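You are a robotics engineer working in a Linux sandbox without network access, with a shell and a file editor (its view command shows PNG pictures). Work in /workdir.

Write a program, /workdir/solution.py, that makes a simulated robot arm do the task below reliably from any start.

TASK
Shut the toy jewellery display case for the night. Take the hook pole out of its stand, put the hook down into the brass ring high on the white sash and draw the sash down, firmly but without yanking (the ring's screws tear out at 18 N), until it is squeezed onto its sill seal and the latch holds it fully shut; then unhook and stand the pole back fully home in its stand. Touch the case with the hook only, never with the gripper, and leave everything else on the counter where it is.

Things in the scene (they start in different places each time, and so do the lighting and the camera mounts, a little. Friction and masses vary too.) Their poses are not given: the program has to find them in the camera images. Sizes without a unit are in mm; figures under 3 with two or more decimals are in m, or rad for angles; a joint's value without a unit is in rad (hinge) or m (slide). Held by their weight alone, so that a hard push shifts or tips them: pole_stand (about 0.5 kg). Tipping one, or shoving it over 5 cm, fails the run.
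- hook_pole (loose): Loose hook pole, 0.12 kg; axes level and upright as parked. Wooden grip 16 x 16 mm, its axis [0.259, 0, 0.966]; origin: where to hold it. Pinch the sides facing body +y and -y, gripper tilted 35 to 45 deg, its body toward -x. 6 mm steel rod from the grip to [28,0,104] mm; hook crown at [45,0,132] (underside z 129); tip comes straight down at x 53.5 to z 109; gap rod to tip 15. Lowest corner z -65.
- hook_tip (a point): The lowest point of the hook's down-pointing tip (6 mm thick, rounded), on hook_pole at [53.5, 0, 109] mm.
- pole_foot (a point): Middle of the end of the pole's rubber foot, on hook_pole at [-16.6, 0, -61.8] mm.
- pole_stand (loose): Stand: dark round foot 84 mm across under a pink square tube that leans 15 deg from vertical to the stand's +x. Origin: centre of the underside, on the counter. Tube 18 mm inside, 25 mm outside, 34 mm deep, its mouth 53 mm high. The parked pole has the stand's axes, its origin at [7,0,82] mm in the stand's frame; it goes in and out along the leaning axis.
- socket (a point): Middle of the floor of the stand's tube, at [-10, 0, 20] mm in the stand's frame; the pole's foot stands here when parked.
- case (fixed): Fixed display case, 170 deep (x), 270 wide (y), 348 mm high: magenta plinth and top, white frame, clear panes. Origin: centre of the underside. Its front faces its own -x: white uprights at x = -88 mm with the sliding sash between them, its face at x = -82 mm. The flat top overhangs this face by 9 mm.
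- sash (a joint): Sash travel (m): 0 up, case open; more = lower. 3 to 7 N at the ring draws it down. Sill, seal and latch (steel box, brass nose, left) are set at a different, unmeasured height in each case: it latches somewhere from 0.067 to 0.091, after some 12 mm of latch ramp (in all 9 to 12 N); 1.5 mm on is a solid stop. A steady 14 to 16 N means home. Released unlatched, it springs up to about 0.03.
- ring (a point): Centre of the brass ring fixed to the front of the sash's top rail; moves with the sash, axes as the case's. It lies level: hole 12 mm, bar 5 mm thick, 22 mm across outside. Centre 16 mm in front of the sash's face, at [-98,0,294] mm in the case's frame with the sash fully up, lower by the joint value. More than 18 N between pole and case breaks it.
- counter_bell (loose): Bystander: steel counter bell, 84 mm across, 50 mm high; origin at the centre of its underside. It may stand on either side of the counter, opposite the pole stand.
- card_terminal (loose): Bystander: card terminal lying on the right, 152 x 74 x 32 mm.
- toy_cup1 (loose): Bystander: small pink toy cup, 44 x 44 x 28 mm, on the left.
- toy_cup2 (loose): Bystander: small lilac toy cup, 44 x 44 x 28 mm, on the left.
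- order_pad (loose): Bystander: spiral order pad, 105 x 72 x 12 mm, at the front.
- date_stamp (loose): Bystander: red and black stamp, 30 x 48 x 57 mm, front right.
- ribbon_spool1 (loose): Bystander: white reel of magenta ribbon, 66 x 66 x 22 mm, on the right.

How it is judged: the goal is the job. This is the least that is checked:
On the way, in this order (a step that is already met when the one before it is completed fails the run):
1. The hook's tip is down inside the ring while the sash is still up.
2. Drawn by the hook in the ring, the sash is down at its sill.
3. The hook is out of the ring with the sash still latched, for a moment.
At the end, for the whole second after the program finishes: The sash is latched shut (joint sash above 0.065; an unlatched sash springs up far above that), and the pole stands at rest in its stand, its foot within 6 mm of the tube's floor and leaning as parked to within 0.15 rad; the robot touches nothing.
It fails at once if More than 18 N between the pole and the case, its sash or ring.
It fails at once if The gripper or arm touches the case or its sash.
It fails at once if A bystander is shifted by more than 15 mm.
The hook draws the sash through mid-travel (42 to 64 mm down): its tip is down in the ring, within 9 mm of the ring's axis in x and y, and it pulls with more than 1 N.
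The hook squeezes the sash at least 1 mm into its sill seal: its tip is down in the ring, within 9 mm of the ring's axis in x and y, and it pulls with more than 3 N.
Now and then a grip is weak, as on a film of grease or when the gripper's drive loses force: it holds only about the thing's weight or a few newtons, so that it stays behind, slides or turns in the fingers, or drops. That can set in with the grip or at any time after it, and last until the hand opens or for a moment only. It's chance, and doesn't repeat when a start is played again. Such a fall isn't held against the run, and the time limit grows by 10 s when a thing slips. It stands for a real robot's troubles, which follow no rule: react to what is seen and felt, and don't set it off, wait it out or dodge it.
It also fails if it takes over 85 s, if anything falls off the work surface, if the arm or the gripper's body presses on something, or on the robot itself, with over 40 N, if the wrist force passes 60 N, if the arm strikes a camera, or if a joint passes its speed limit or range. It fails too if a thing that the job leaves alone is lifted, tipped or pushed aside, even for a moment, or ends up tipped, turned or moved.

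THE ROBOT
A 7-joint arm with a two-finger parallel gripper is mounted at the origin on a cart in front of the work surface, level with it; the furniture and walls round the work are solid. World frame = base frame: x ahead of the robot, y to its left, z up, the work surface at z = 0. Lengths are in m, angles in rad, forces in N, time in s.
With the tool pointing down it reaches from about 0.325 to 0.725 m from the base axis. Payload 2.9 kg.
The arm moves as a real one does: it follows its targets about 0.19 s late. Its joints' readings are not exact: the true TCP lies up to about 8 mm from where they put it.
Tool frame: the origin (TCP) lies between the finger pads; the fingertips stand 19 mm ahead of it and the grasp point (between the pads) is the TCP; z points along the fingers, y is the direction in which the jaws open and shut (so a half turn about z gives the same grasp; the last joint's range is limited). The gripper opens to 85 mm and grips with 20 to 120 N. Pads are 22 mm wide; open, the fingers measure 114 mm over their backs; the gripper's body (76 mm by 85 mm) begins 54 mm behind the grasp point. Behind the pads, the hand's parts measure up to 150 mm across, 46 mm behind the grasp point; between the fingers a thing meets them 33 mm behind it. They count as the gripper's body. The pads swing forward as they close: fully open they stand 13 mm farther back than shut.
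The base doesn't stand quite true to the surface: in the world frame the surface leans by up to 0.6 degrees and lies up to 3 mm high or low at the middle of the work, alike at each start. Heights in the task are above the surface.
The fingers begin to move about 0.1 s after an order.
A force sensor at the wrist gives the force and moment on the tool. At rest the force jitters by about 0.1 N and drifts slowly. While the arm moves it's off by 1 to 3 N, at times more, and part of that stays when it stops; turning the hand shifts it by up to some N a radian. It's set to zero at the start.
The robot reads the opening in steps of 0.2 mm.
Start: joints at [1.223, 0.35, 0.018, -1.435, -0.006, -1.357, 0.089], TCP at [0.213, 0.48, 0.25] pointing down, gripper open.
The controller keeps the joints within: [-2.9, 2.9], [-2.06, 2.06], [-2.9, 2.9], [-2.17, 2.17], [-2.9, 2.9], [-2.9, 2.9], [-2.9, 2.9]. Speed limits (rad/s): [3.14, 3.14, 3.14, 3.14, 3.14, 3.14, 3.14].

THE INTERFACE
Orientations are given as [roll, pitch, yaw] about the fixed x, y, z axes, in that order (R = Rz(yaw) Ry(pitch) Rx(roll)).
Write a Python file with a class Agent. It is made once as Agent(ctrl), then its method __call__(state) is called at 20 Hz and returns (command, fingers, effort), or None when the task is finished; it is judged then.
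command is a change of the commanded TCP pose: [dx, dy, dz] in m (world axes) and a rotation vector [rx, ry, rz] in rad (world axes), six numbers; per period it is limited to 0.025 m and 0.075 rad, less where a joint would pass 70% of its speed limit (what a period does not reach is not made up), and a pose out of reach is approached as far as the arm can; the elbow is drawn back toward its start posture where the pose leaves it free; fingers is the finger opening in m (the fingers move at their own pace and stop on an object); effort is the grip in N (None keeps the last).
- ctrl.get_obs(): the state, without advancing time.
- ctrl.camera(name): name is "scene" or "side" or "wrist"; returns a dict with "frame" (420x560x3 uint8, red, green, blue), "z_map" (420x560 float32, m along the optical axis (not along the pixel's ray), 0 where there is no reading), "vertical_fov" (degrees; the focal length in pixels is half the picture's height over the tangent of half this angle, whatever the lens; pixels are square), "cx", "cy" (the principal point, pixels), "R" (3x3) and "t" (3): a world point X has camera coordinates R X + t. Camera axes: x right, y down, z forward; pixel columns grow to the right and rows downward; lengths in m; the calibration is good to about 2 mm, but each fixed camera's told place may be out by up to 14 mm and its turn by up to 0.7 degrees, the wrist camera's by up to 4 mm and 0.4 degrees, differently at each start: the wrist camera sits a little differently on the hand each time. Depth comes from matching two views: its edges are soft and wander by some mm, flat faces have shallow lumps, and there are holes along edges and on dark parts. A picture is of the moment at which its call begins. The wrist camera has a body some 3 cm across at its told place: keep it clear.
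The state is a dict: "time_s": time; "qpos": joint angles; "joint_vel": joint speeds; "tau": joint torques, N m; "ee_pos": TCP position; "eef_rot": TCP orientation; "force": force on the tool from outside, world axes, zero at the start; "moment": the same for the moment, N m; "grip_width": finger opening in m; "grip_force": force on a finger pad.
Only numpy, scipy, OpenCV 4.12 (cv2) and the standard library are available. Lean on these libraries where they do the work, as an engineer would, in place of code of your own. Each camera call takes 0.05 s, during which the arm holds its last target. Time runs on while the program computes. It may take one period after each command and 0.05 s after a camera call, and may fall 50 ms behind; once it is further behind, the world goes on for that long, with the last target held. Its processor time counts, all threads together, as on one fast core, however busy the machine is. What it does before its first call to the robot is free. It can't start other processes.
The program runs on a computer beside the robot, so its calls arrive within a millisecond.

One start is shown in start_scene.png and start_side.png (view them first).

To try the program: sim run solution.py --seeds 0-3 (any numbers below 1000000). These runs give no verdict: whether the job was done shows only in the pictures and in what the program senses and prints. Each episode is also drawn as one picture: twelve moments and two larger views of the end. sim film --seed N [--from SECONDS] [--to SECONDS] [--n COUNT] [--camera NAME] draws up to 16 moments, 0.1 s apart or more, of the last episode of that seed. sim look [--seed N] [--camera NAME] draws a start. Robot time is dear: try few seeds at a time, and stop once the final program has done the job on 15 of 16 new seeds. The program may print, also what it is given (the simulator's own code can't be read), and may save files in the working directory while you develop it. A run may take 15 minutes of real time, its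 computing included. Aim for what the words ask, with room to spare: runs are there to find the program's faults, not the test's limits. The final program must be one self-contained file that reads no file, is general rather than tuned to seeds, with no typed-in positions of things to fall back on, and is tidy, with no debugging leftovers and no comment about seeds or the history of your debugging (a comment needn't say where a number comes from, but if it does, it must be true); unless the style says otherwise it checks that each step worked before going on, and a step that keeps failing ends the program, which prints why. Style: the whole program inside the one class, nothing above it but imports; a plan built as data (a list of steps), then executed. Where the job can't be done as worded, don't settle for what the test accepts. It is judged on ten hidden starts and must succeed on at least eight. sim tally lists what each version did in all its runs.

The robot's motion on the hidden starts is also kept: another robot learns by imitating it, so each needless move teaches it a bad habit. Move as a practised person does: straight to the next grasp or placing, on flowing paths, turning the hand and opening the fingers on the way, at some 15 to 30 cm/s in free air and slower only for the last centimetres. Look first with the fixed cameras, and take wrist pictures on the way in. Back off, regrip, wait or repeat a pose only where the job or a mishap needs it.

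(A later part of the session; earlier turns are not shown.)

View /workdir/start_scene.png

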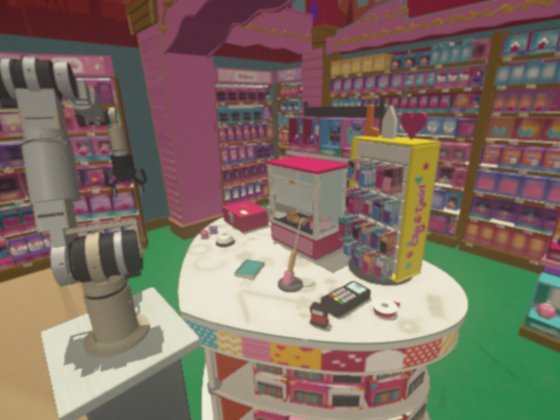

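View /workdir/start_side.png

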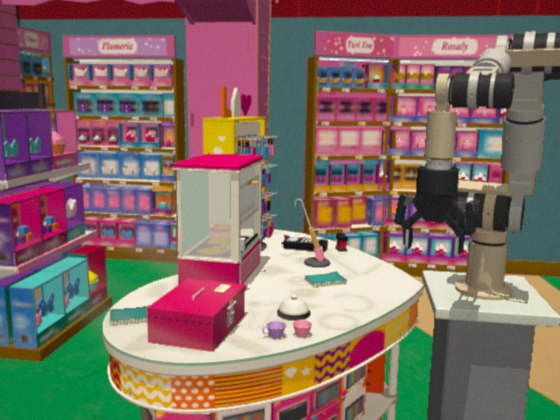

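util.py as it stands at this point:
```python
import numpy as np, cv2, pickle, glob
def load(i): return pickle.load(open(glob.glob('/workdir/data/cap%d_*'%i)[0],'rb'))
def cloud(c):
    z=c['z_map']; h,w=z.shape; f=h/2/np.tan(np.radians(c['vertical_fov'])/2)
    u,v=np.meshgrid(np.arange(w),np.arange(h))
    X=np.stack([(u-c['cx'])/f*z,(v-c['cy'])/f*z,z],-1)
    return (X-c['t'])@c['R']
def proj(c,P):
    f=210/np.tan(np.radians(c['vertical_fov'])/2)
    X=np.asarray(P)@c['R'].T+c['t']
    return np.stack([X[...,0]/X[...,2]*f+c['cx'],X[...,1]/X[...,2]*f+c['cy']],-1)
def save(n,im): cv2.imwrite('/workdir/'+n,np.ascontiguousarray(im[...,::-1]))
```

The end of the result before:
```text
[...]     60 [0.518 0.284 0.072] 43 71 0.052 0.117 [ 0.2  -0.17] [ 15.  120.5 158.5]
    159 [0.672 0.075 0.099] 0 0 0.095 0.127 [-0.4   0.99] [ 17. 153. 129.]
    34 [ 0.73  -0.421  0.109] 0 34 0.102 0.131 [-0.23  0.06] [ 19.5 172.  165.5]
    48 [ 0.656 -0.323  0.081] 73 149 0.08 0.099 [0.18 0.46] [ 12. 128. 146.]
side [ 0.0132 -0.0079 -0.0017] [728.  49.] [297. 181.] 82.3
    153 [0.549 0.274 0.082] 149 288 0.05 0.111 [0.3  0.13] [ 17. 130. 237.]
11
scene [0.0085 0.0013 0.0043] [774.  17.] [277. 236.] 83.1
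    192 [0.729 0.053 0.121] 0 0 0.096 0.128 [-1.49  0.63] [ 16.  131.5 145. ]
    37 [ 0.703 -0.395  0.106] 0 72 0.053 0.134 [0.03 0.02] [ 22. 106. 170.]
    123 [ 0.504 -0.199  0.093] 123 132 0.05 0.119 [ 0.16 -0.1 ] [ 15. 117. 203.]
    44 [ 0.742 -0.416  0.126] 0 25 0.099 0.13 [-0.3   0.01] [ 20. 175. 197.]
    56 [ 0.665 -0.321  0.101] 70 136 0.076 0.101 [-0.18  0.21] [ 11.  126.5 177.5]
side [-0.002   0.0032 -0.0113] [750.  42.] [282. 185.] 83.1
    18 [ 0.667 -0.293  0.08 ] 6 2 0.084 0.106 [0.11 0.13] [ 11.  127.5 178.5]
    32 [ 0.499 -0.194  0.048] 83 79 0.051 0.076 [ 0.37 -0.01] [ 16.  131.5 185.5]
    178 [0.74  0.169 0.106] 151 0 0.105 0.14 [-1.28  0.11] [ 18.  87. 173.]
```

```bash
cd /workdir; cat > explore.py <<'E'
import numpy as np, pickle, cv2, time
from scipy.spatial.transform import Rotation as Ro
def tool(yaw,t):
    c,s=np.cos(t),np.sin(t)
    return Ro.from_euler('z',yaw)*Ro.from_matrix(np.array([[c,0,s],[0,-1,0],[s,0,-c]]))
class Agent:
    def __init__(s,ctrl):
        s.c=ctrl; s.g=None; s.log=[]; s.pics=[]
    def __call__(s,st):
        s.st=st
        if s.g is None:
            s.p=st['ee_pos'].copy(); s.R=Ro.from_euler('xyz',st['eef_rot']); s.g=s.run()
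        s.log.append((st,s.p.copy(),s.R.as_matrix()))
        r=next(s.g,None)
        if r is None: pickle.dump((s.log,s.pics),open('/workdir/data/ex%s.pkl'%s.name,'wb'))
        return r
    def move(s,p,R,T,wait=8):
        p0,R0=s.p.copy(),s.R; rv=(R*R0.inv()).as_rotvec(); n=int(T*20)
        for i in range(1,n+1+wait):
            u=min(i/n,1); u=u*u*(3-2*u)
            pn=p0+u*(np.array(p)-p0); Rn=Ro.from_rotvec(rv*u)*R0
            c=np.r_[pn-s.p,(Rn*s.R.inv()).as_rotvec()]; s.p,s.R=pn,Rn
            yield c,0.085,None
        print(np.round(s.st['ee_pos']-p,4),s.st['qpos'].round(2),s.st['force'].round(1))
        s.pics.append((s.c.camera('wrist'),s.st))
    def run(s):
        s.name='0'
        G=np.array([.512,-.166,.082]); y=-.2
        yield from s.move([.5,.15,.33],tool(.1,.5),2.2)
        yield from s.move([.52,.02,.33],tool(-.1,.7),1.2)
        yield from s.move([.54,.02,.27],tool(-.1,.7),1.0)
        yield from s.move([.53,.02,.22],tool(-.1,.7),1.0)
        for d,t in ((.15,.5),(.10,.6),(.06,.7)):
            R=tool(y,t)
            yield from s.move(G-d*R.apply([0,0,1]),R,1.5)
E
sim run explore.py --seeds 0-0; ls pics
```

```text
seed 0: ran (14.35 s)
  peaks (forces smoothed over 0.04 s; joint_speed as a share of its limit): {'wrist_N': 1.54, 'joint_speed': 0.3}
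  printed:
    [-0.001   0.0032  0.0026] [ 0.81  0.06 -0.33 -1.71 -0.2  -0.92  0.45] [ 0.5 -0.7  0.4]
    [-0.0003 -0.0011  0.0029] [ 0.6  -0.06 -0.34 -1.92 -0.42 -0.65  0.62] [ 0.6 -0.5  0.7]
    [-0.0004  0.0036  0.0031] [ 0.54  0.04 -0.31 -2.   -0.45 -0.46  0.66] [ 0.5 -1.1  0.6]
    [-0.0002 -0.0007  0.0031] [ 0.58  0.1  -0.37 -2.12 -0.6  -0.31  0.83] [ 0.3 -0.5  0.6]
    [0.0001 0.0009 0.0024] [ 0.23  0.03 -0.47 -2.02  0.06 -0.59 -0.08] [ 0.2 -1.2  0.3]
    [-0.0003 -0.0008  0.003 ] [ 0.17  0.12 -0.44 -2.12  0.25 -0.32 -0.27] [ 0.7 -0.7  0.7]
    [-0.0009 -0.0026  0.0029] [-0.11  0.18 -0.22 -2.16  0.79 -0.15 -0.85] [ 0.9 -0.9  0.6]
seed 0 drawn, picture: /workdir/pics/film_14_0.png
1 run
film_14_0.png
```

```bash
cd /workdir; python3 - <<'E'
from util import *
log,pics=pickle.load(open('data/ex0.pkl','rb'))
ims=[]
for c,st in pics:
    z=c['z_map']; zz=cv2.applyColorMap(np.clip((z-.05)/.45*255,0,255).astype(np.uint8),cv2.COLORMAP_TURBO); zz[z==0]=0
    ims.append(np.vstack([c['frame'],zz]))
save('a.png',np.hstack(ims[:4])); save('b.png',np.hstack(ims[4:]))
E
```

View /workdir/a.png

View /workdir/b.png

View /workdir/pics/film_14_0.png

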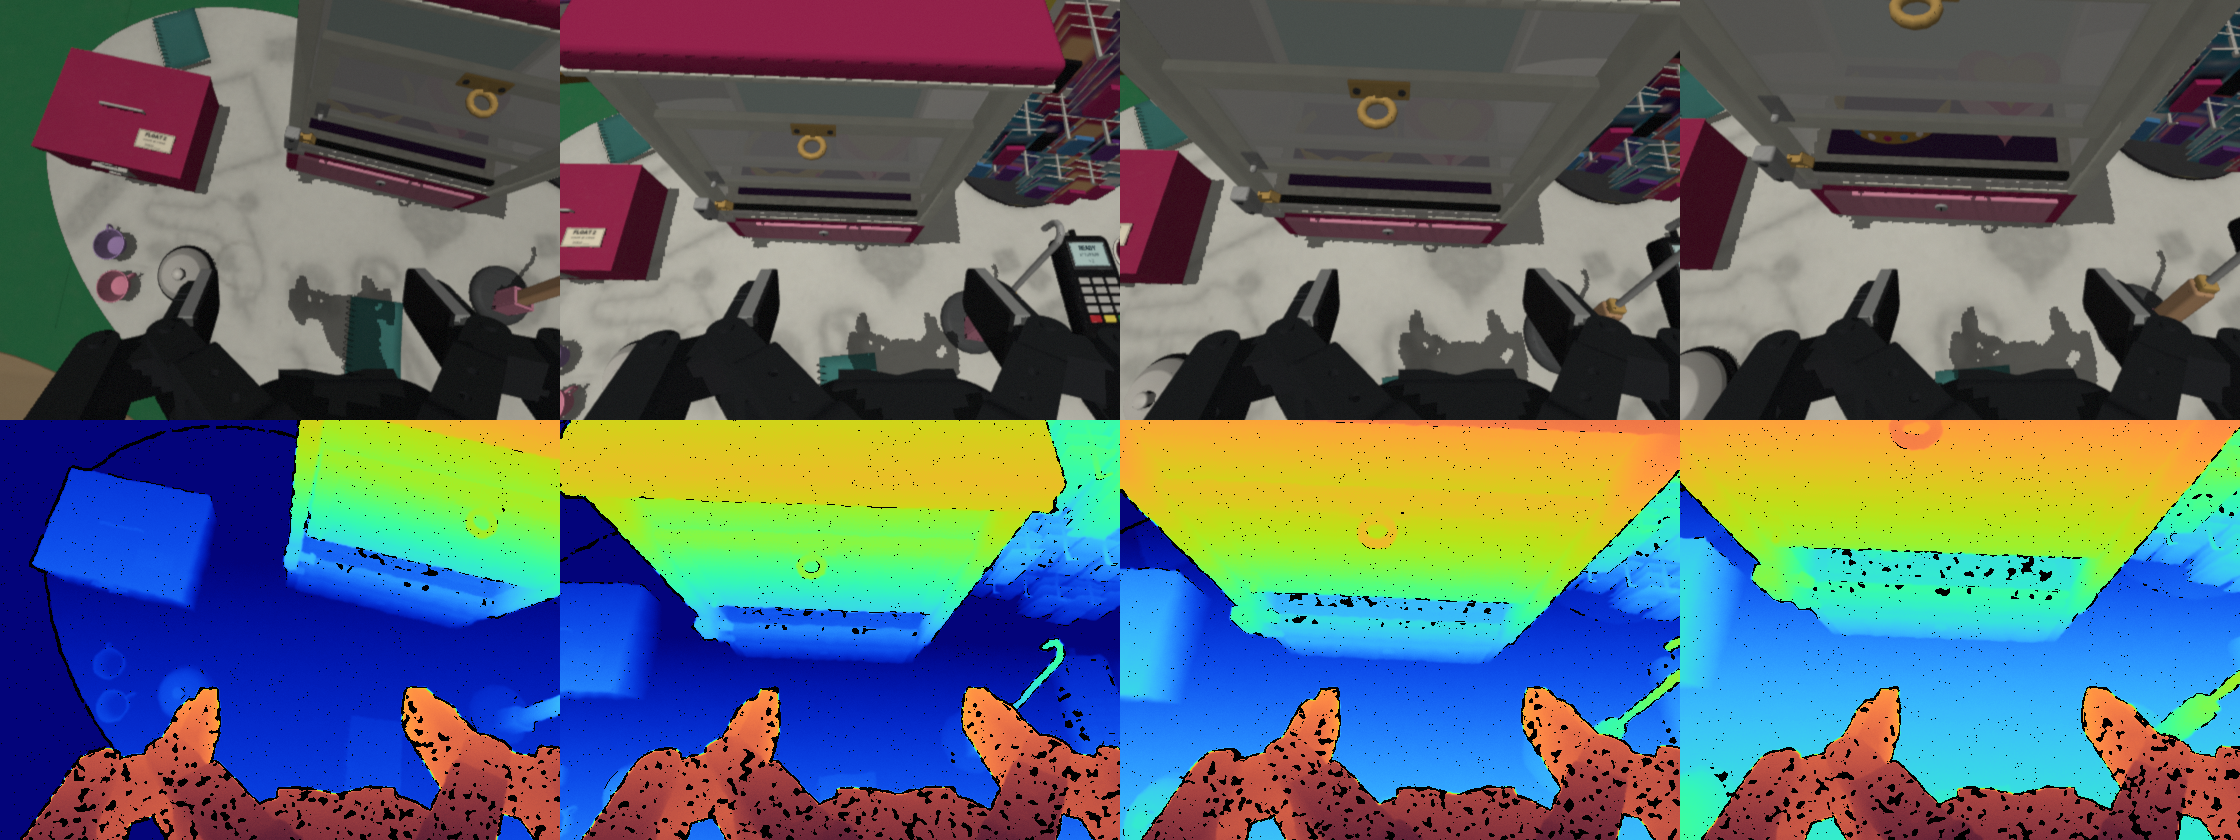

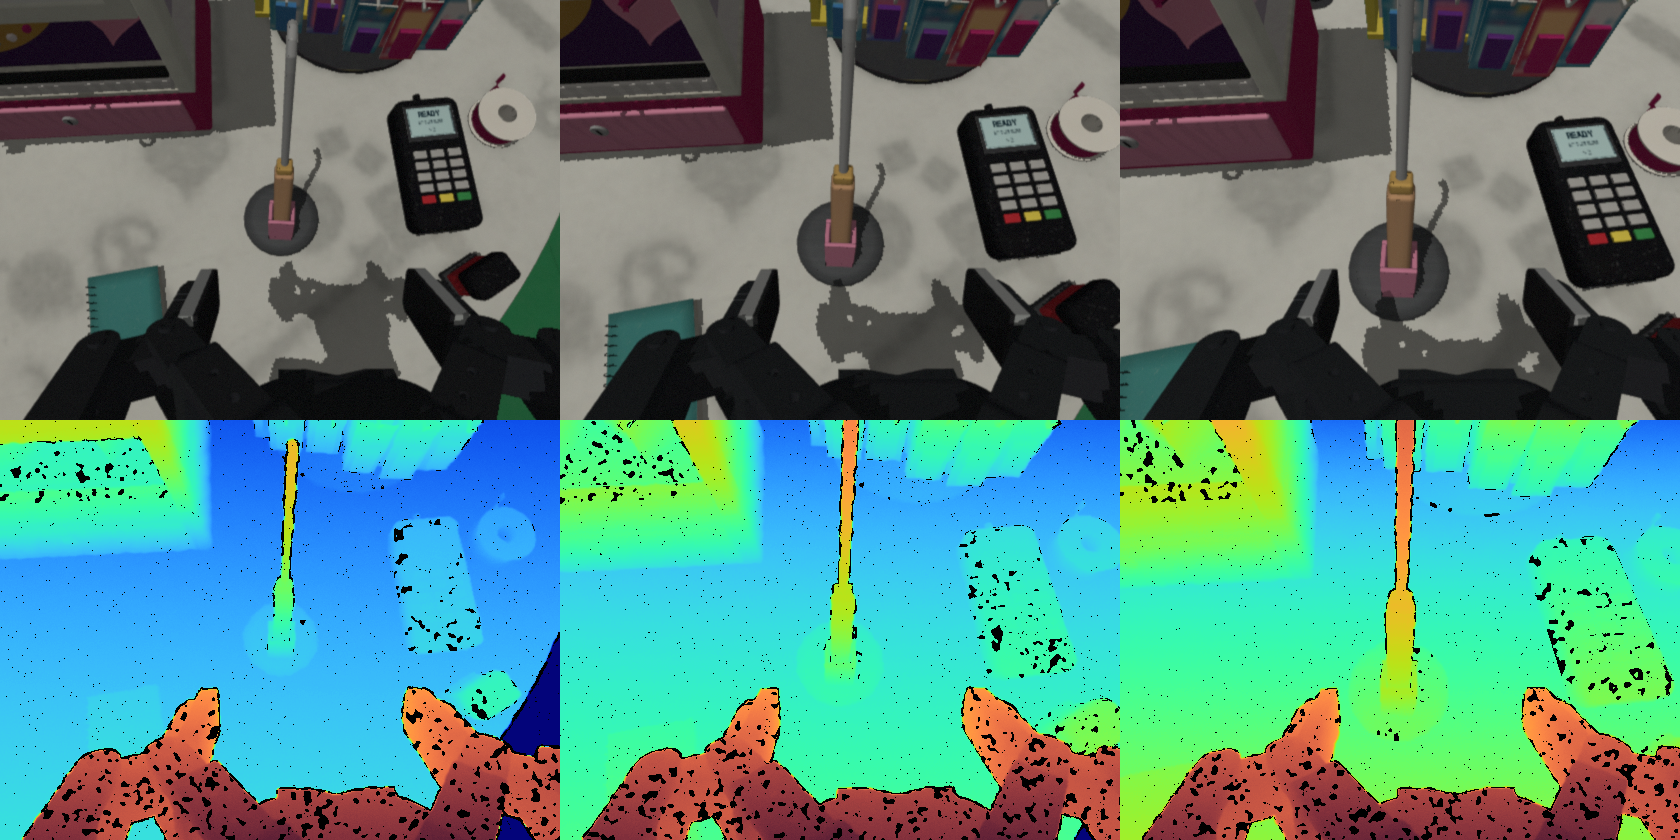

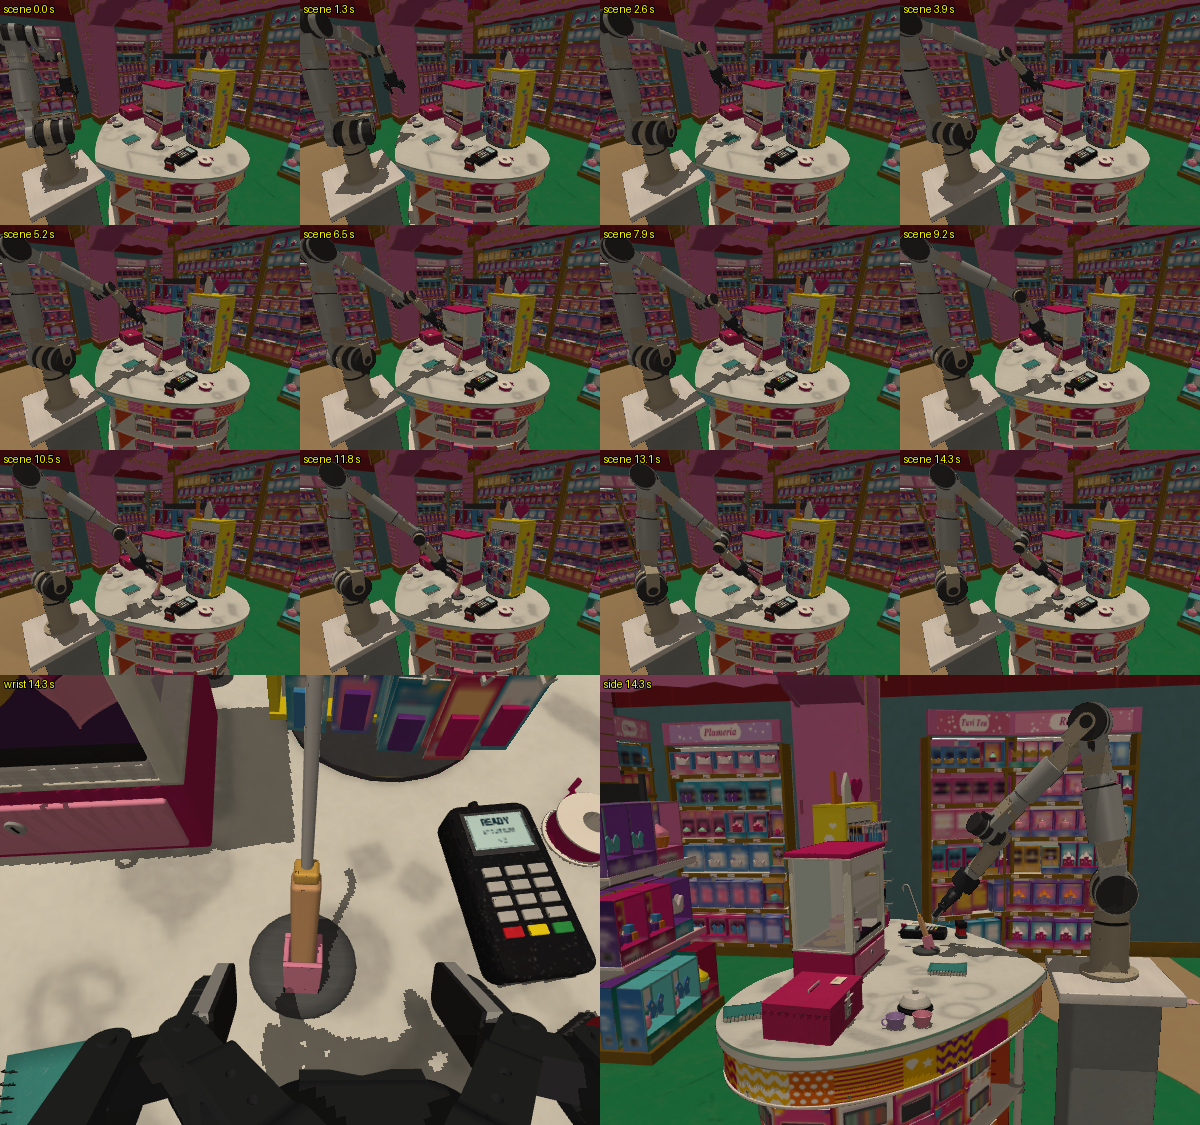

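```bash
cd /workdir; cat > kin.py <<'E'
from util import *
from scipy.spatial.transform import Rotation as Ro
from scipy.optimize import least_squares
def fk(q,L,sg=(1,-1,1)):
    R=np.eye(3);p=np.zeros(3)
    ax=['z','y','z','y','z','y','z']; s=[1,1,1,-1,1,-1,1]
    off=[(0,0,L[0]),(L[4],L[8],0),(0,0,L[1]),(L[5],L[9],0),(0,0,L[2]),(L[6],L[10],0),(L[7],L[11],L[3])]
    for a,si,qi,o in zip(ax,s,q,off):
        p=p+R@o if False else p
        R=R@Ro.from_euler(a,si*qi).as_matrix(); p=p+R@np.array(o)
    return p,R
if __name__=='__main__':
  log,pics=pickle.load(open('data/ex0.pkl','rb'))
  S=[l[0] for l in log[::5]]
  r=least_squares(lambda L:np.concatenate([fk(s['qpos'],L)[0]-s['ee_pos'] for s in S]),[.3,.4,.4,.3]+[0]*8)
  print(r.x.round(4),np.abs(r.fun).max())
  for s in S[::12]: print((fk(s['qpos'],r.x)[1].T@Ro.from_euler('xyz',s['eef_rot']).as_matrix()).round(3).ravel())
  for k in range(40,125,2):
    s,p,R=log[k]; print(round(s['time_s'],2),(p*1000).round(1),((s['ee_pos']-p)*1000).round(1),((Ro.from_euler('xyz',s['eef_rot'])*Ro.from_matrix(R).inv()).as_rotvec()*1000).round(1),s['force'].round(1),s['moment'].round(2))
E
python3 kin.py
```

```text
[ 0.2278  0.4239  0.3853  0.2938  0.      0.     -0.      0.      0.0656
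 -0.057  -0.0527 -0.    ] 8.601869216917635e-11
[-1. -0. -0.  0. -1.  0. -0.  0.  1.]
[-1. -0.  0.  0. -1. -0.  0. -0.  1.]
[-1. -0.  0.  0. -1.  0. -0.  0.  1.]
[-1. -0. -0.  0. -1.  0. -0.  0.  1.]
[-1. -0. -0.  0. -1. -0. -0. -0.  1.]
2.0 [493.3 157.7 328.1] [-17.8  12.2  -3.7] [-20.4  26.1  51. ] [ 0.8 -1.7  0.1] [-0.13  0.27 -0.05]
2.1 [498.3 152.  329.5] [-13.3   9.7  -0.9] [-13.5  16.2  39.3] [ 0.4 -0.6  0.8] [-0.06  0.28 -0.02]
2.2 [500. 150. 330.] [-8.   5.3  0.8] [-8.2  7.6 23.1] [ 0.1 -0.8  0.6] [-0.05  0.27 -0.02]
2.3 [500. 150. 330.] [-3.7  1.   2. ] [-4.3  1.2  8.9] [ 0.4 -0.1  0.7] [-0.05  0.28 -0.  ]
2.4 [500. 150. 330.] [-1.7 -0.6  2.5] [-2.6 -1.6  2.9] [ 0.6 -0.7 -0.1] [-0.07  0.29 -0.02]
2.5 [500. 150. 330.] [-1.   0.5  2.5] [-2.1 -2.6  3.7] [ 0.5 -0.9 -0. ] [-0.07  0.29 -0.03]
2.6 [500. 150. 330.] [-1.   3.2  2.6] [-1.9 -3.1  7.9] [ 0.5 -0.7  0.4] [-0.04  0.29 -0.02]
2.75 [500.4 147.4 330. ] [-1.   6.5  2.5] [-2.8  0.6 12.7] [ 0.7 -0.3  0. ] [-0.04  0.29 -0.01]
2.85 [501.5 140.4 330. ] [-0.5 11.6  3.8] [-1.8  6.4 19.1] [ 1.  -0.7  1. ] [-0.03  0.26 -0.01]
2.95 [503.1 129.7 330. ] [-1.5 16.2  3.8] [-1.7 16.4 26. ] [ 1.  -0.1  0.8] [-0.01  0.28 -0.01]
3.05 [505.2 116.3 330. ] [-2.6 20.8  3.5] [-1.8 25.7 33.2] [ 0.9 -0.9  0.8] [-0.03  0.29 -0.01]
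3.15 [507.5 101.1 330. ] [-3.6 25.8  3.3] [-1.6 32.8 41.2] [ 0.7 -0.1  0.1] [-0.01  0.32 -0.  ]
3.25 [510.  85. 330.] [-4.1 27.7  3.3] [-1.8 37.3 44. ] [ 0.7 -0.8  0.9] [-0.02  0.31 -0.02]
3.35 [512.5  68.9 330. ] [-4.2 28.   3.2] [-1.9 39.3 44.2] [ 0.2 -1.7  0.6] [-0.03  0.33 -0.03]
3.45 [514.8  53.7 330. ] [-4.1 27.4  3.3] [-1.9 38.8 43.2] [ 0.1 -0.6  1.3] [ 0.    0.34 -0.02]
3.55 [516.9  40.3 330. ] [-3.8 24.7  3.3] [-1.9 35.7 38.8] [ 0.8 -1.1 -0.3] [-0.    0.37 -0.01]
3.65 [518.5  29.6 330. ] [-3.3 18.1  3.3] [-1.6 30.3 28. ] [ 0.  -0.5 -0. ] [ 0.01  0.36 -0.01]
3.75 [519.6  22.6 330. ] [-2.5  8.2  3.1] [-2.3 22.7 11.3] [ 0.9 -3.2  0.1] [-0.13  0.36 -0.13]
3.85 [520.  20. 330.] [-1.7  4.3  3. ] [-1.7 12.1  6.2] [ 0.8 -0.8  0.8] [ 0.02  0.38 -0.02]
3.95 [520.  20. 330.] [-1.  -1.8  2.8] [-2.2  3.7 -3. ] [ 0.4 -1.6  0.4] [-0.03  0.39 -0.08]
4.05 [520.  20. 330.] [-0.6 -2.   2.9] [-2.  -0.7 -2.8] [ 0.4 -0.5  0.5] [ 0.03  0.4  -0.03]
4.15 [520.  20. 330.] [-0.4 -1.6  2.9] [-2.2 -2.4 -1.6] [ 0.4 -0.5  0.6] [ 0.03  0.38 -0.02]
4.25 [520.  20. 330.] [-0.3 -1.1  2.9] [-2.1 -3.  -0.8] [ 0.6 -0.5  0.7] [ 0.03  0.38 -0.02]
4.4 [520.6  20.  328.3] [-0.8 -0.9  4.5] [-2.1 -3.5 -0.5] [ 0.3 -0.5  0.5] [ 0.03  0.4  -0.01]
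4.5 [522.1  20.  323.8] [-2.  -0.8  8.6] [-1.8 -4.5  0. ] [ 0.6 -0.6  0.6] [ 0.02  0.38 -0.02]
4.6 [524.3  20.  317. ] [-3.6 -0.9 14. ] [-0.4 -7.3  0.8] [ 0.5 -0.6  1.2] [ 0.02  0.36 -0.03]
4.7 [527.   20.  308.9] [-4.7 -0.8 17.1] [ 0.2 -6.9  0.5] [ 0.2 -1.2  1.1] [ 0.02  0.39 -0.02]
4.8 [530.  20. 300.] [-5.3 -0.8 18.6] [-0.9 -5.8  0.4] [ 0.2 -0.9  0.3] [ 0.03  0.39 -0.02]
4.9 [533.   20.  291.1] [-5.5 -0.8 19. ] [-1.7 -4.7  0.3] [ 0.8 -1.   0.8] [ 0.02  0.39 -0.02]
5.0 [535.7  20.  283. ] [-5.3 -0.7 18.3] [-2.2 -3.9  0.2] [ 0.8 -1.1  0.5] [ 0.02  0.4  -0.02]
5.1 [537.9  20.  276.2] [-4.7 -0.5 16.4] [-2.5 -3.4  0.5] [-0.1 -0.7  0. ] [ 0.03  0.39 -0.02]
5.2 [539.4  20.  271.7] [-3.7 -0.1 13.4] [-2.6 -3.1  1.3] [ 0.4 -1.5  0.2] [ 0.02  0.39 -0.03]
5.3 [540.  20. 270.] [-2.3  0.6  9.1] [-2.6 -2.9  2.6] [ 1.  -1.   0.1] [ 0.02  0.4  -0.03]
5.4 [540.  20. 270.] [-1.   2.5  5.4] [-2.4 -2.8  5.9] [ 0.3 -0.5 -0.1] [ 0.02  0.4  -0.03]
5.5 [540.  20. 270.] [-0.4  5.2  3.8] [-2.1 -3.2 10.8] [ 0.3 -0.9  0.4] [ 0.03  0.4  -0.02]
5.6 [540.  20. 270.] [-0.4  5.8  3.3] [-2.1 -3.5 12.1] [ 0.4 -0.8  0.5] [ 0.02  0.39 -0.02]
5.7 [540.  20. 270.] [-0.4  3.6  3.1] [-2.2 -3.5  8.2] [ 0.5 -1.1  0.6] [ 0.01  0.4  -0.03]
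5.85 [539.7  20.  268.6] [0.  0.3 4.3] [-2.2 -3.5  2.1] [ 0.7 -0.7  0.4] [ 0.02  0.39 -0.02]
5.95 [539.   20.  264.8] [ 0.7 -1.   7.4] [-2.2 -3.7 -0.4] [ 1.1 -0.9  0.8] [ 0.02  0.38 -0.03]
6.05 [537.8  20.  259.2] [ 1.4 -1.7 10.6] [-2.2 -3.7 -1.6] [ 0.5 -0.6  0.8] [ 0.02  0.38 -0.02]
6.15 [536.5  20.  252.4] [ 1.9 -2.5 13.2] [-2.3 -3.6 -3.1] [ 0.6 -0.6  0.9] [ 0.03  0.37 -0.03]
6.25 [535.  20. 245.] [ 2.3 -3.  14.9] [-2.5 -3.5 -4. ] [ 0.2 -1.   0.7] [ 0.02  0.38 -0.03]
6.35 [533.5  20.  237.6] [ 2.4 -2.7 15.7] [-2.6 -3.4 -3.6] [ 0.5 -0.8  1.1] [ 0.03  0.37 -0.03]
```

```bash
cd /workdir; python3 - <<'E'
from util import *
from scipy.spatial.transform import Rotation as Ro
np.set_printoptions(linewidth=200,suppress=True)
log,pics=pickle.load(open('data/ex0.pkl','rb'))
for k in range(36,len(log),2):
    s,p,R=log[k]; print(round(s['time_s'],2),(p*1000).round(1),((s['ee_pos']-p)*1000).round(1),s['qpos'].round(3),s['joint_vel'].round(2))
E
```

```text
1.8 [475.1 178.8 322.8] [-24.   25.7  -4.9] [ 0.94   0.048 -0.331 -1.724 -0.184 -0.994  0.399] [-0.36 -0.   -0.15  0.   -0.06  0.23  0.16]
1.9 [485.5 166.8 325.8] [-20.7  18.3  -4.8] [ 0.91   0.048 -0.348 -1.724 -0.189 -0.972  0.414] [-0.27  0.   -0.15 -0.   -0.05  0.21  0.14]
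2.0 [493.3 157.7 328.1] [-17.8  12.2  -3.7] [ 0.884  0.048 -0.359 -1.723 -0.192 -0.954  0.426] [-0.23  0.   -0.06  0.06 -0.03  0.17  0.11]
2.1 [498.3 152.  329.5] [-13.3   9.7  -0.9] [ 0.863  0.051 -0.362 -1.716 -0.194 -0.938  0.436] [-0.2   0.04 -0.01  0.06 -0.01  0.13  0.09]
2.2 [500. 150. 330.] [-8.   5.3  0.8] [ 0.844  0.055 -0.362 -1.711 -0.195 -0.927  0.444] [-0.16  0.03  0.01  0.04 -0.01  0.09  0.06]
2.3 [500. 150. 330.] [-3.7  1.   2. ] [ 0.83   0.057 -0.359 -1.709 -0.196 -0.921  0.449] [-0.12  0.01  0.04  0.01 -0.01  0.04  0.04]
2.4 [500. 150. 330.] [-1.7 -0.6  2.5] [ 0.819  0.058 -0.353 -1.708 -0.197 -0.918  0.451] [-0.1  -0.    0.08 -0.   -0.01  0.02  0.02]
2.5 [500. 150. 330.] [-1.   0.5  2.5] [ 0.81   0.058 -0.342 -1.708 -0.199 -0.917  0.453] [-0.08 -0.    0.13  0.   -0.01  0.01  0.01]
2.6 [500. 150. 330.] [-1.   3.2  2.6] [ 0.805  0.058 -0.333 -1.708 -0.2   -0.916  0.454] [-0.03 -0.    0.07  0.01 -0.02  0.    0.01]
2.75 [500.4 147.4 330. ] [-1.   6.5  2.5] [ 0.798  0.058 -0.324 -1.708 -0.202 -0.917  0.455] [-0.06  0.    0.05 -0.   -0.02 -0.    0.01]
2.85 [501.5 140.4 330. ] [-0.5 11.6  3.8] [ 0.79   0.056 -0.32  -1.709 -0.205 -0.913  0.457] [-0.09 -0.05  0.03 -0.05 -0.06  0.06  0.04]
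2.95 [503.1 129.7 330. ] [-1.5 16.2  3.8] [ 0.78   0.049 -0.318 -1.719 -0.213 -0.904  0.463] [-0.1  -0.09  0.01 -0.14 -0.11  0.12  0.08]
3.05 [505.2 116.3 330. ] [-2.6 20.8  3.5] [ 0.769  0.038 -0.318 -1.735 -0.227 -0.889  0.472] [-0.11 -0.12  0.   -0.19 -0.16  0.19  0.12]
3.15 [507.5 101.1 330. ] [-3.6 25.8  3.3] [ 0.758  0.025 -0.318 -1.756 -0.245 -0.867  0.486] [-0.12 -0.14 -0.03 -0.23 -0.21  0.25  0.15]
3.25 [510.  85. 330.] [-4.1 27.7  3.3] [ 0.744  0.011 -0.324 -1.78  -0.268 -0.841  0.502] [-0.15 -0.15 -0.07 -0.25 -0.24  0.29  0.18]
3.35 [512.5  68.9 330. ] [-4.2 28.   3.2] [ 0.728 -0.003 -0.331 -1.805 -0.294 -0.811  0.521] [-0.17 -0.14 -0.07 -0.26 -0.26  0.31  0.19]
3.45 [514.8  53.7 330. ] [-4.1 27.4  3.3] [ 0.711 -0.017 -0.338 -1.831 -0.32  -0.779  0.54 ] [-0.18 -0.13 -0.06 -0.25 -0.27  0.32  0.2 ]
3.55 [516.9  40.3 330. ] [-3.8 24.7  3.3] [ 0.692 -0.029 -0.344 -1.855 -0.347 -0.747  0.56 ] [-0.19 -0.11 -0.08 -0.23 -0.26  0.32  0.19]
3.65 [518.5  29.6 330. ] [-3.3 18.1  3.3] [ 0.673 -0.04  -0.354 -1.876 -0.371 -0.716  0.578] [-0.19 -0.09 -0.12 -0.2  -0.23  0.29  0.17]
3.75 [519.6  22.6 330. ] [-2.5  8.2  3.1] [ 0.645 -0.047 -0.357 -1.894 -0.393 -0.69   0.594] [-0.17 -0.07 -0.03 -0.17 -0.2   0.22  0.14]
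3.85 [520.  20. 330.] [-1.7  4.3  3. ] [ 0.633 -0.053 -0.357 -1.908 -0.409 -0.668  0.606] [-0.12 -0.04 -0.   -0.11 -0.13  0.17  0.1 ]
3.95 [520.  20. 330.] [-1.  -1.8  2.8] [ 0.621 -0.056 -0.356 -1.916 -0.419 -0.656  0.613] [-0.09 -0.03  0.03 -0.06 -0.07  0.08  0.05]
4.05 [520.  20. 330.] [-0.6 -2.   2.9] [ 0.613 -0.058 -0.349 -1.921 -0.423 -0.649  0.616] [-0.07 -0.01  0.07 -0.03 -0.02  0.04  0.02]
4.15 [520.  20. 330.] [-0.4 -1.6  2.9] [ 0.607 -0.059 -0.343 -1.923 -0.424 -0.647  0.617] [-0.06 -0.01  0.07 -0.02 -0.01  0.02  0.  ]
4.25 [520.  20. 330.] [-0.3 -1.1  2.9] [ 0.6   -0.06  -0.336 -1.924 -0.424 -0.646  0.617] [-0.06 -0.01  0.06 -0.01 -0.    0.01  0.  ]
4.4 [520.6  20.  328.3] [-0.8 -0.9  4.5] [ 0.592 -0.061 -0.328 -1.926 -0.424 -0.645  0.617] [-0.05 -0.    0.05 -0.01  0.    0.01  0.  ]
4.5 [522.1  20.  323.8] [-2.  -0.8  8.6] [ 0.587 -0.061 -0.323 -1.927 -0.424 -0.642  0.616] [-0.06  0.    0.05 -0.03 -0.    0.06  0.  ]
4.6 [524.3  20.  317. ] [-3.6 -0.9 14. ] [ 0.58  -0.06  -0.319 -1.932 -0.424 -0.633  0.616] [-0.07  0.04  0.03 -0.05 -0.    0.12 -0.  ]
4.7 [527.   20.  308.9] [-4.7 -0.8 17.1] [ 0.573 -0.053 -0.316 -1.939 -0.425 -0.618  0.619] [-0.07  0.1   0.03 -0.09 -0.03  0.18  0.03]
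4.8 [530.  20. 300.] [-5.3 -0.8 18.6] [ 0.565 -0.04  -0.314 -1.949 -0.427 -0.597  0.624] [-0.07  0.14  0.02 -0.1  -0.03  0.23  0.05]
4.9 [533.   20.  291.1] [-5.5 -0.8 19. ] [ 0.558 -0.026 -0.312 -1.96  -0.43  -0.573  0.63 ] [-0.07  0.15  0.01 -0.11 -0.04  0.25  0.06]
5.0 [535.7  20.  283. ] [-5.3 -0.7 18.3] [ 0.551 -0.01  -0.312 -1.971 -0.434 -0.547  0.636] [-0.06  0.16 -0.   -0.11 -0.04  0.26  0.07]
5.1 [537.9  20.  276.2] [-4.7 -0.5 16.4] [ 0.545  0.006 -0.312 -1.981 -0.438 -0.522  0.644] [-0.05  0.15 -0.   -0.1  -0.04  0.25  0.07]
5.2 [539.4  20.  271.7] [-3.7 -0.1 13.4] [ 0.541  0.02  -0.312 -1.99  -0.443 -0.499  0.651] [-0.04  0.13  0.   -0.08 -0.04  0.21  0.07]
5.3 [540.  20. 270.] [-2.3  0.6  9.1] [ 0.537  0.032 -0.311 -1.997 -0.446 -0.48   0.656] [-0.03  0.09  0.01 -0.06 -0.03  0.15  0.05]
5.4 [540.  20. 270.] [-1.   2.5  5.4] [ 0.535  0.039 -0.309 -2.001 -0.449 -0.469  0.66 ] [-0.02  0.05  0.04 -0.03 -0.02  0.08  0.03]
5.5 [540.  20. 270.] [-0.4  5.2  3.8] [ 0.537  0.042 -0.307 -2.003 -0.45  -0.464  0.662] [ 0.05  0.01 -0.03 -0.01 -0.01  0.03  0.01]
5.6 [540.  20. 270.] [-0.4  5.8  3.3] [ 0.54   0.043 -0.309 -2.003 -0.451 -0.461  0.663] [ 0.01  0.01 -0.02 -0.01 -0.    0.01  0.  ]
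5.7 [540.  20. 270.] [-0.4  3.6  3.1] [ 0.537  0.043 -0.311 -2.004 -0.451 -0.461  0.663] [-0.04  0.   -0.01 -0.   -0.    0.    0.  ]
5.85 [539.7  20.  268.6] [0.  0.3 4.3] [ 0.532  0.044 -0.312 -2.004 -0.451 -0.46   0.664] [-0.03  0.   -0.   -0.01 -0.01  0.01  0.01]
5.95 [539.   20.  264.8] [ 0.7 -1.   7.4] [ 0.53   0.044 -0.312 -2.006 -0.453 -0.458  0.666] [-0.01  0.01 -0.01 -0.04 -0.04  0.05  0.04]
6.05 [537.8  20.  259.2] [ 1.4 -1.7 10.6] [ 0.53   0.046 -0.314 -2.012 -0.459 -0.451  0.672] [ 0.    0.02 -0.01 -0.08 -0.07  0.1   0.09]
6.15 [536.5  20.  252.4] [ 1.9 -2.5 13.2] [ 0.53   0.049 -0.316 -2.022 -0.469 -0.439  0.684] [ 0.01  0.04 -0.03 -0.12 -0.12  0.14  0.14]
6.25 [535.  20. 245.] [ 2.3 -3.  14.9] [ 0.532  0.054 -0.319 -2.036 -0.483 -0.422  0.7  ] [ 0.03  0.05 -0.04 -0.15 -0.16  0.18  0.19]
6.35 [533.5  20.  237.6] [ 2.4 -2.7 15.7] [ 0.536  0.06  -0.325 -2.052 -0.5   -0.402  0.721] [ 0.06  0.07 -0.06 -0.17 -0.19  0.21  0.22]
6.45 [532.2  20.  230.8] [ 2.4 -2.  15.4] [ 0.542  0.067 -0.331 -2.068 -0.521 -0.38   0.744] [ 0.07  0.08 -0.08 -0.17 -0.21  0.22  0.24]
6.55 [531.   20.  225.2] [ 2.1 -1.5 14. ] [ 0.55   0.075 -0.34  -2.084 -0.542 -0.359  0.769] [ 0.08  0.08 -0.09 -0.15 -0.21  0.21  0.24]
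6.65 [530.3  20.  221.4] [ 1.6 -1.2 11.6] [ 0.558  0.083 -0.35  -2.098 -0.562 -0.339  0.792] [ 0.08  0.07 -0.1  -0.13 -0.19  0.18  0.22]
6.75 [530.  20. 220.] [ 0.8 -0.9  8.1] [ 0.566  0.089 -0.359 -2.109 -0.579 -0.323  0.811] [ 0.07  0.06 -0.08 -0.09 -0.14  0.13  0.16]
6.85 [530.  20. 220.] [ 0.2 -0.8  5.1] [ 0.571  0.094 -0.366 -2.116 -0.589 -0.313  0.823] [ 0.04  0.03 -0.05 -0.04 -0.07  0.07  0.09]
6.95 [530.  20. 220.] [-0.1 -0.7  3.8] [ 0.574  0.096 -0.369 -2.119 -0.594 -0.308  0.829] [ 0.02  0.01 -0.02 -0.02 -0.03  0.03  0.04]
7.05 [530.  20. 220.] [-0.2 -0.7  3.3] [ 0.575  0.097 -0.37  -2.12  -0.596 -0.306  0.832] [ 0.01  0.   -0.01 -0.01 -0.01  0.01  0.01]
7.15 [530.  20. 220.] [-0.2 -0.7  3.1] [ 0.575  0.097 -0.371 -2.12  -0.597 -0.305  0.833] [ 0.    0.   -0.   -0.   -0.    0.    0.01]
7.3 [528.9  17.8 219.9] [0.8 1.5 3. ] [ 0.575  0.097 -0.371 -2.12  -0.597 -0.305  0.833] [ 0.  0. -0. -0. -0.  0. -0.]
7.4 [525.7  11.7 219.7] [3.9 7.4 3.1] [ 0.575  0.097 -0.371 -2.12  -0.595 -0.305  0.825] [-0.02 -0.   -0.    0.    0.12  0.   -0.16]
7.5 [520.8   2.1 219.3] [ 7.1 14.9  2.2] [ 0.569  0.095 -0.369 -2.121 -0.574 -0.308  0.799] [-0.14 -0.06  0.05  0.    0.28 -0.07 -0.35]
7.6 [514.5 -10.1 218.9] [ 9.9 19.3  2.2] [ 0.55   0.087 -0.365 -2.121 -0.538 -0.317  0.754] [-0.21 -0.1   0.05  0.    0.43 -0.11 -0.54]
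7.7 [507.1 -24.5 218.4] [12.  23.4  1.9] [ 0.526  0.076 -0.36  -2.121 -0.488 -0.331  0.691] [-0.27 -0.12  0.04  0.    0.55 -0.16 -0.71]
7.8 [498.9 -40.4 217.8] [12.9 26.3  0.8] [ 0.497  0.064 -0.358 -2.121 -0.428 -0.349  0.613] [-0.3  -0.12  0.    0.    0.64 -0.2  -0.83]
7.9 [490.2 -57.3 217.1] [12.5 29.  -1.3] [ 0.467  0.051 -0.358 -2.12  -0.361 -0.372  0.525] [-0.31 -0.11 -0.    0.03  0.68 -0.24 -0.9 ]
8.0 [481.3 -74.4 216.5] [13.4 31.5 -1.4] [ 0.436  0.041 -0.363 -2.114 -0.293 -0.397  0.433] [-0.32 -0.1  -0.09  0.08  0.67 -0.27 -0.91]
8.1 [472.7 -91.3 215.9] [13.6 31.6 -1.4] [ 0.404  0.033 -0.374 -2.104 -0.227 -0.424  0.343] [-0.31 -0.07 -0.13  0.1   0.64 -0.28 -0.89]
8.2 [ 464.5 -107.2  215.3] [13.3 30.7 -1.4] [ 0.374  0.027 -0.388 -2.093 -0.165 -0.453  0.256] [-0.3  -0.04 -0.16  0.12  0.58 -0.29 -0.84]
8.3 [ 457.  -121.6  214.8] [12.3 28.8 -1.5] [ 0.344  0.024 -0.405 -2.081 -0.11  -0.481  0.175] [-0.29 -0.01 -0.17  0.13  0.51 -0.28 -0.77]
8.4 [ 450.7 -133.9  214.3] [10.8 25.8 -1.5] [ 0.316  0.024 -0.421 -2.069 -0.063 -0.509  0.102] [-0.28 -0.   -0.16  0.13  0.43 -0.26 -0.68]
8.5 [ 445.8 -143.4  213.9] [ 8.4 20.8 -0.8] [ 0.288  0.024 -0.437 -2.056 -0.023 -0.534  0.04 ] [-0.28  0.   -0.14  0.12  0.35 -0.23 -0.57]
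8.6 [ 442.6 -149.5  213.7] [ 4.9 13.   0.2] [ 0.26   0.024 -0.45  -2.045  0.007 -0.555 -0.01 ] [-0.21  0.02 -0.18  0.1   0.25 -0.18 -0.44]
8.7 [ 441.5 -151.7  213.6] [-0.   3.4  0.4] [ 0.243  0.026 -0.467 -2.037  0.029 -0.571 -0.047] [-0.16  0.02 -0.1   0.07  0.16 -0.13 -0.29]
8.8 [ 441.5 -151.7  213.6] [-1.8 -0.3  0.8] [ 0.233  0.029 -0.471 -2.03   0.044 -0.582 -0.067] [-0.07  0.02 -0.02  0.07  0.1  -0.08 -0.13]
8.9 [ 441.5 -151.7  213.6] [-1.6 -1.2  1.6] [ 0.229  0.03  -0.471 -2.025  0.051 -0.587 -0.075] [-0.02  0.01  0.    0.04  0.05 -0.04 -0.05]
9.0 [ 441.5 -151.7  213.6] [-1.  -0.8  2.1] [ 0.228  0.031 -0.47  -2.022  0.054 -0.59  -0.079] [-0.01  0.    0.03  0.02  0.02 -0.02 -0.02]
9.1 [ 441.5 -151.7  213.6] [0.1 0.9 2.4] [ 0.227  0.031 -0.466 -2.021  0.055 -0.591 -0.079] [-0.    0.    0.05  0.01  0.01 -0.01 -0.  ]
9.25 [ 441.7 -151.8  213. ] [1.  3.6 3.2] [ 0.233  0.031 -0.466 -2.02   0.056 -0.592 -0.08 ] [ 0.03 -0.   -0.02  0.    0.    0.    0.  ]
9.35 [ 442.3 -151.9  211.3] [0.3 3.4 4.8] [ 0.233  0.032 -0.467 -2.02   0.057 -0.592 -0.08 ] [-0.03  0.01 -0.01 -0.    0.01  0.   -0.01]
9.45 [ 443.1 -152.   208.5] [-0.2  1.9  7.3] [ 0.23   0.033 -0.468 -2.02   0.059 -0.587 -0.082] [-0.03  0.02 -0.01  0.    0.03  0.11 -0.03]
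9.55 [ 444.2 -152.3  205. ] [ 0.8  0.5 10.7] [ 0.227  0.036 -0.469 -2.021  0.064 -0.574 -0.086] [-0.03  0.03 -0.   -0.06  0.05  0.14 -0.05]
9.65 [ 445.4 -152.5  200.9] [-0.6  0.  11.1] [ 0.224  0.04  -0.469 -2.03   0.07  -0.558 -0.092] [-0.03  0.05 -0.   -0.1   0.08  0.19 -0.07]
9.75 [ 446.8 -152.8  196.4] [-1.6 -0.2 11.4] [ 0.221  0.046 -0.469 -2.04   0.079 -0.538 -0.1  ] [-0.03  0.06 -0.   -0.1   0.1   0.22 -0.09]
9.85 [ 448.3 -153.1  191.5] [-2.3 -0.5 11.6] [ 0.218  0.052 -0.469 -2.05   0.09  -0.514 -0.111] [-0.03  0.07 -0.   -0.1   0.12  0.25 -0.12]
9.95 [ 449.8 -153.4  186.6] [-2.9 -0.9 11.7] [ 0.215  0.06  -0.469 -2.06   0.104 -0.489 -0.124] [-0.04  0.08 -0.   -0.1   0.15  0.26 -0.14]
10.05 [ 451.3 -153.7  181.8] [-3.4 -1.6 11.7] [ 0.21   0.068 -0.468 -2.071  0.12  -0.462 -0.14 ] [-0.06  0.09  0.02 -0.1   0.17  0.27 -0.17]
10.15 [ 452.7 -154.   177.3] [-3.4 -1.8 11.4] [ 0.203  0.077 -0.465 -2.081  0.139 -0.435 -0.158] [-0.06  0.09  0.04 -0.1   0.19  0.26 -0.19]
10.25 [ 454.  -154.2  173.1] [-3.1 -1.3 10.8] [ 0.197  0.086 -0.461 -2.09   0.159 -0.409 -0.178] [-0.06  0.09  0.05 -0.09  0.21  0.25 -0.21]
10.35 [ 455.1 -154.5  169.6] [-2.6 -0.9  9.9] [ 0.191  0.094 -0.456 -2.098  0.181 -0.386 -0.198] [-0.07  0.08  0.05 -0.08  0.21  0.22 -0.21]
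10.45 [ 455.9 -154.6  166.9] [-2.2 -0.7  8.7] [ 0.184  0.101 -0.451 -2.105  0.201 -0.365 -0.219] [-0.07  0.07  0.05 -0.07  0.2   0.19 -0.2 ]
10.55 [ 456.5 -154.7  165.2] [-1.7 -0.6  7.2] [ 0.177  0.108 -0.446 -2.111  0.22  -0.347 -0.238] [-0.06  0.06  0.05 -0.05  0.17  0.15 -0.17]
10.65 [ 456.7 -154.8  164.5] [-1.1 -0.6  5.4] [ 0.171  0.112 -0.442 -2.115  0.235 -0.335 -0.253] [-0.05  0.04  0.03 -0.03  0.12  0.1  -0.12]
10.75 [ 456.7 -154.8  164.5] [-0.7 -0.7  3.9] [ 0.168  0.115 -0.439 -2.118  0.244 -0.327 -0.262] [-0.03  0.02  0.02 -0.02  0.06  0.05 -0.07]
10.85 [ 456.7 -154.8  164.5] [-0.4 -0.8  3.3] [ 0.166  0.116 -0.438 -2.119  0.249 -0.323 -0.267] [-0.01  0.01  0.01 -0.01  0.03  0.02 -0.03]
10.95 [ 456.7 -154.8  164.5] [-0.3 -0.8  3.1] [ 0.165  0.117 -0.437 -2.119  0.251 -0.322 -0.269] [-0.    0.    0.   -0.    0.01  0.01 -0.01]
11.05 [ 456.7 -154.8  164.5] [-0.3 -0.8  3. ] [ 0.165  0.117 -0.437 -2.12   0.251 -0.321 -0.269] [-0.  0.  0. -0.  0.  0. -0.]
11.2 [ 456.9 -154.8  164.1] [-0.5 -0.7  3.4] [ 0.165  0.117 -0.437 -2.12   0.252 -0.321 -0.27 ] [-0.    0.    0.   -0.    0.01  0.01 -0.01]
11.3 [ 457.5 -155.   162.8] [-1.  -0.6  4.4] [ 0.164  0.118 -0.436 -2.12   0.254 -0.319 -0.272] [-0.02  0.01  0.01 -0.01  0.04  0.03 -0.04]
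11.4 [ 458.5 -155.2  160.7] [-1.5 -0.5  5.6] [ 0.161  0.119 -0.434 -2.121  0.261 -0.314 -0.279] [-0.04  0.02  0.03 -0.02  0.09  0.07 -0.1 ]
11.5 [ 459.7 -155.4  158.1] [-2.1 -0.3  6.7] [ 0.156  0.122 -0.43  -2.124  0.273 -0.306 -0.292] [-0.07  0.04  0.05 -0.03  0.15  0.1  -0.16]
11.6 [ 461.2 -155.7  155. ] [-2.5 -0.2  7.7] [ 0.147  0.127 -0.423 -2.127  0.292 -0.293 -0.311] [-0.1   0.05  0.08 -0.04  0.22  0.14 -0.22]
11.7 [ 462.8 -156.   151.6] [-2.9 -0.1  8.4] [ 0.135  0.132 -0.413 -2.131  0.317 -0.278 -0.337] [-0.14  0.06  0.11 -0.04  0.28  0.16 -0.29]
11.8 [ 464.5 -156.4  148. ] [-3.1  0.   8.9] [ 0.12   0.138 -0.401 -2.136  0.348 -0.261 -0.369] [-0.17  0.06  0.14 -0.05  0.34  0.18 -0.36]
11.9 [ 466.3 -156.7  144.4] [-3.3  0.1  9.2] [ 0.101  0.144 -0.385 -2.141  0.386 -0.243 -0.409] [-0.21  0.06  0.17 -0.05  0.4   0.18 -0.43]
12.0 [ 468.  -157.1  140.8] [-3.3  0.1  9.3] [ 0.078  0.15  -0.366 -2.145  0.429 -0.225 -0.456] [-0.24  0.06  0.2  -0.04  0.46  0.18 -0.5 ]
12.1 [ 469.6 -157.4  137.4] [-3.2  0.1  9.1] [ 0.053  0.156 -0.344 -2.149  0.479 -0.207 -0.509] [-0.27  0.06  0.23 -0.04  0.52  0.17 -0.56]
12.2 [ 471.1 -157.7  134.3] [-3.   0.1  8.7] [ 0.025  0.161 -0.321 -2.153  0.534 -0.191 -0.568] [-0.29  0.05  0.24 -0.03  0.56  0.15 -0.61]
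12.3 [ 472.3 -158.   131.7] [-2.8 -0.1  8. ] [-0.005  0.166 -0.297 -2.156  0.591 -0.177 -0.631] [-0.29  0.04  0.24 -0.03  0.58  0.12 -0.63]
12.4 [ 473.3 -158.1  129.7] [-2.4 -0.2  7.1] [-0.033  0.17  -0.274 -2.159  0.649 -0.166 -0.695] [-0.28  0.04  0.22 -0.02  0.56  0.1  -0.61]
12.5 [ 473.9 -158.3  128.4] [-1.9 -0.4  6. ] [-0.059  0.173 -0.253 -2.16   0.702 -0.157 -0.753] [-0.24  0.03  0.19 -0.01  0.48  0.07 -0.54]
12.6 [ 474.1 -158.3  127.9] [-1.3 -0.8  4.6] [-0.079  0.176 -0.237 -2.162  0.745 -0.152 -0.8  ] [-0.18  0.02  0.13 -0.01  0.35  0.04 -0.39]
12.7 [ 474.1 -158.3  127.9] [-1.  -1.5  3.5] [-0.093  0.177 -0.227 -2.162  0.772 -0.148 -0.83 ] [-0.11  0.01  0.07 -0.    0.19  0.02 -0.21]
12.8 [ 474.1 -158.3  127.9] [-1.1 -2.5  3.1] [-0.101  0.178 -0.222 -2.163  0.785 -0.147 -0.845] [-0.06  0.    0.03 -0.    0.08  0.01 -0.09]
12.9 [ 474.1 -158.3  127.9] [-1.3 -3.5  3. ] [-0.106  0.178 -0.221 -2.163  0.79  -0.146 -0.851] [-0.01  0.    0.   -0.    0.03  0.02 -0.04]
13.0 [ 474.1 -158.3  127.9] [-0.9 -2.6  2.9] [-0.105  0.178 -0.22  -2.163  0.792 -0.146 -0.853] [-0.   -0.    0.   -0.    0.01  0.   -0.01]
```

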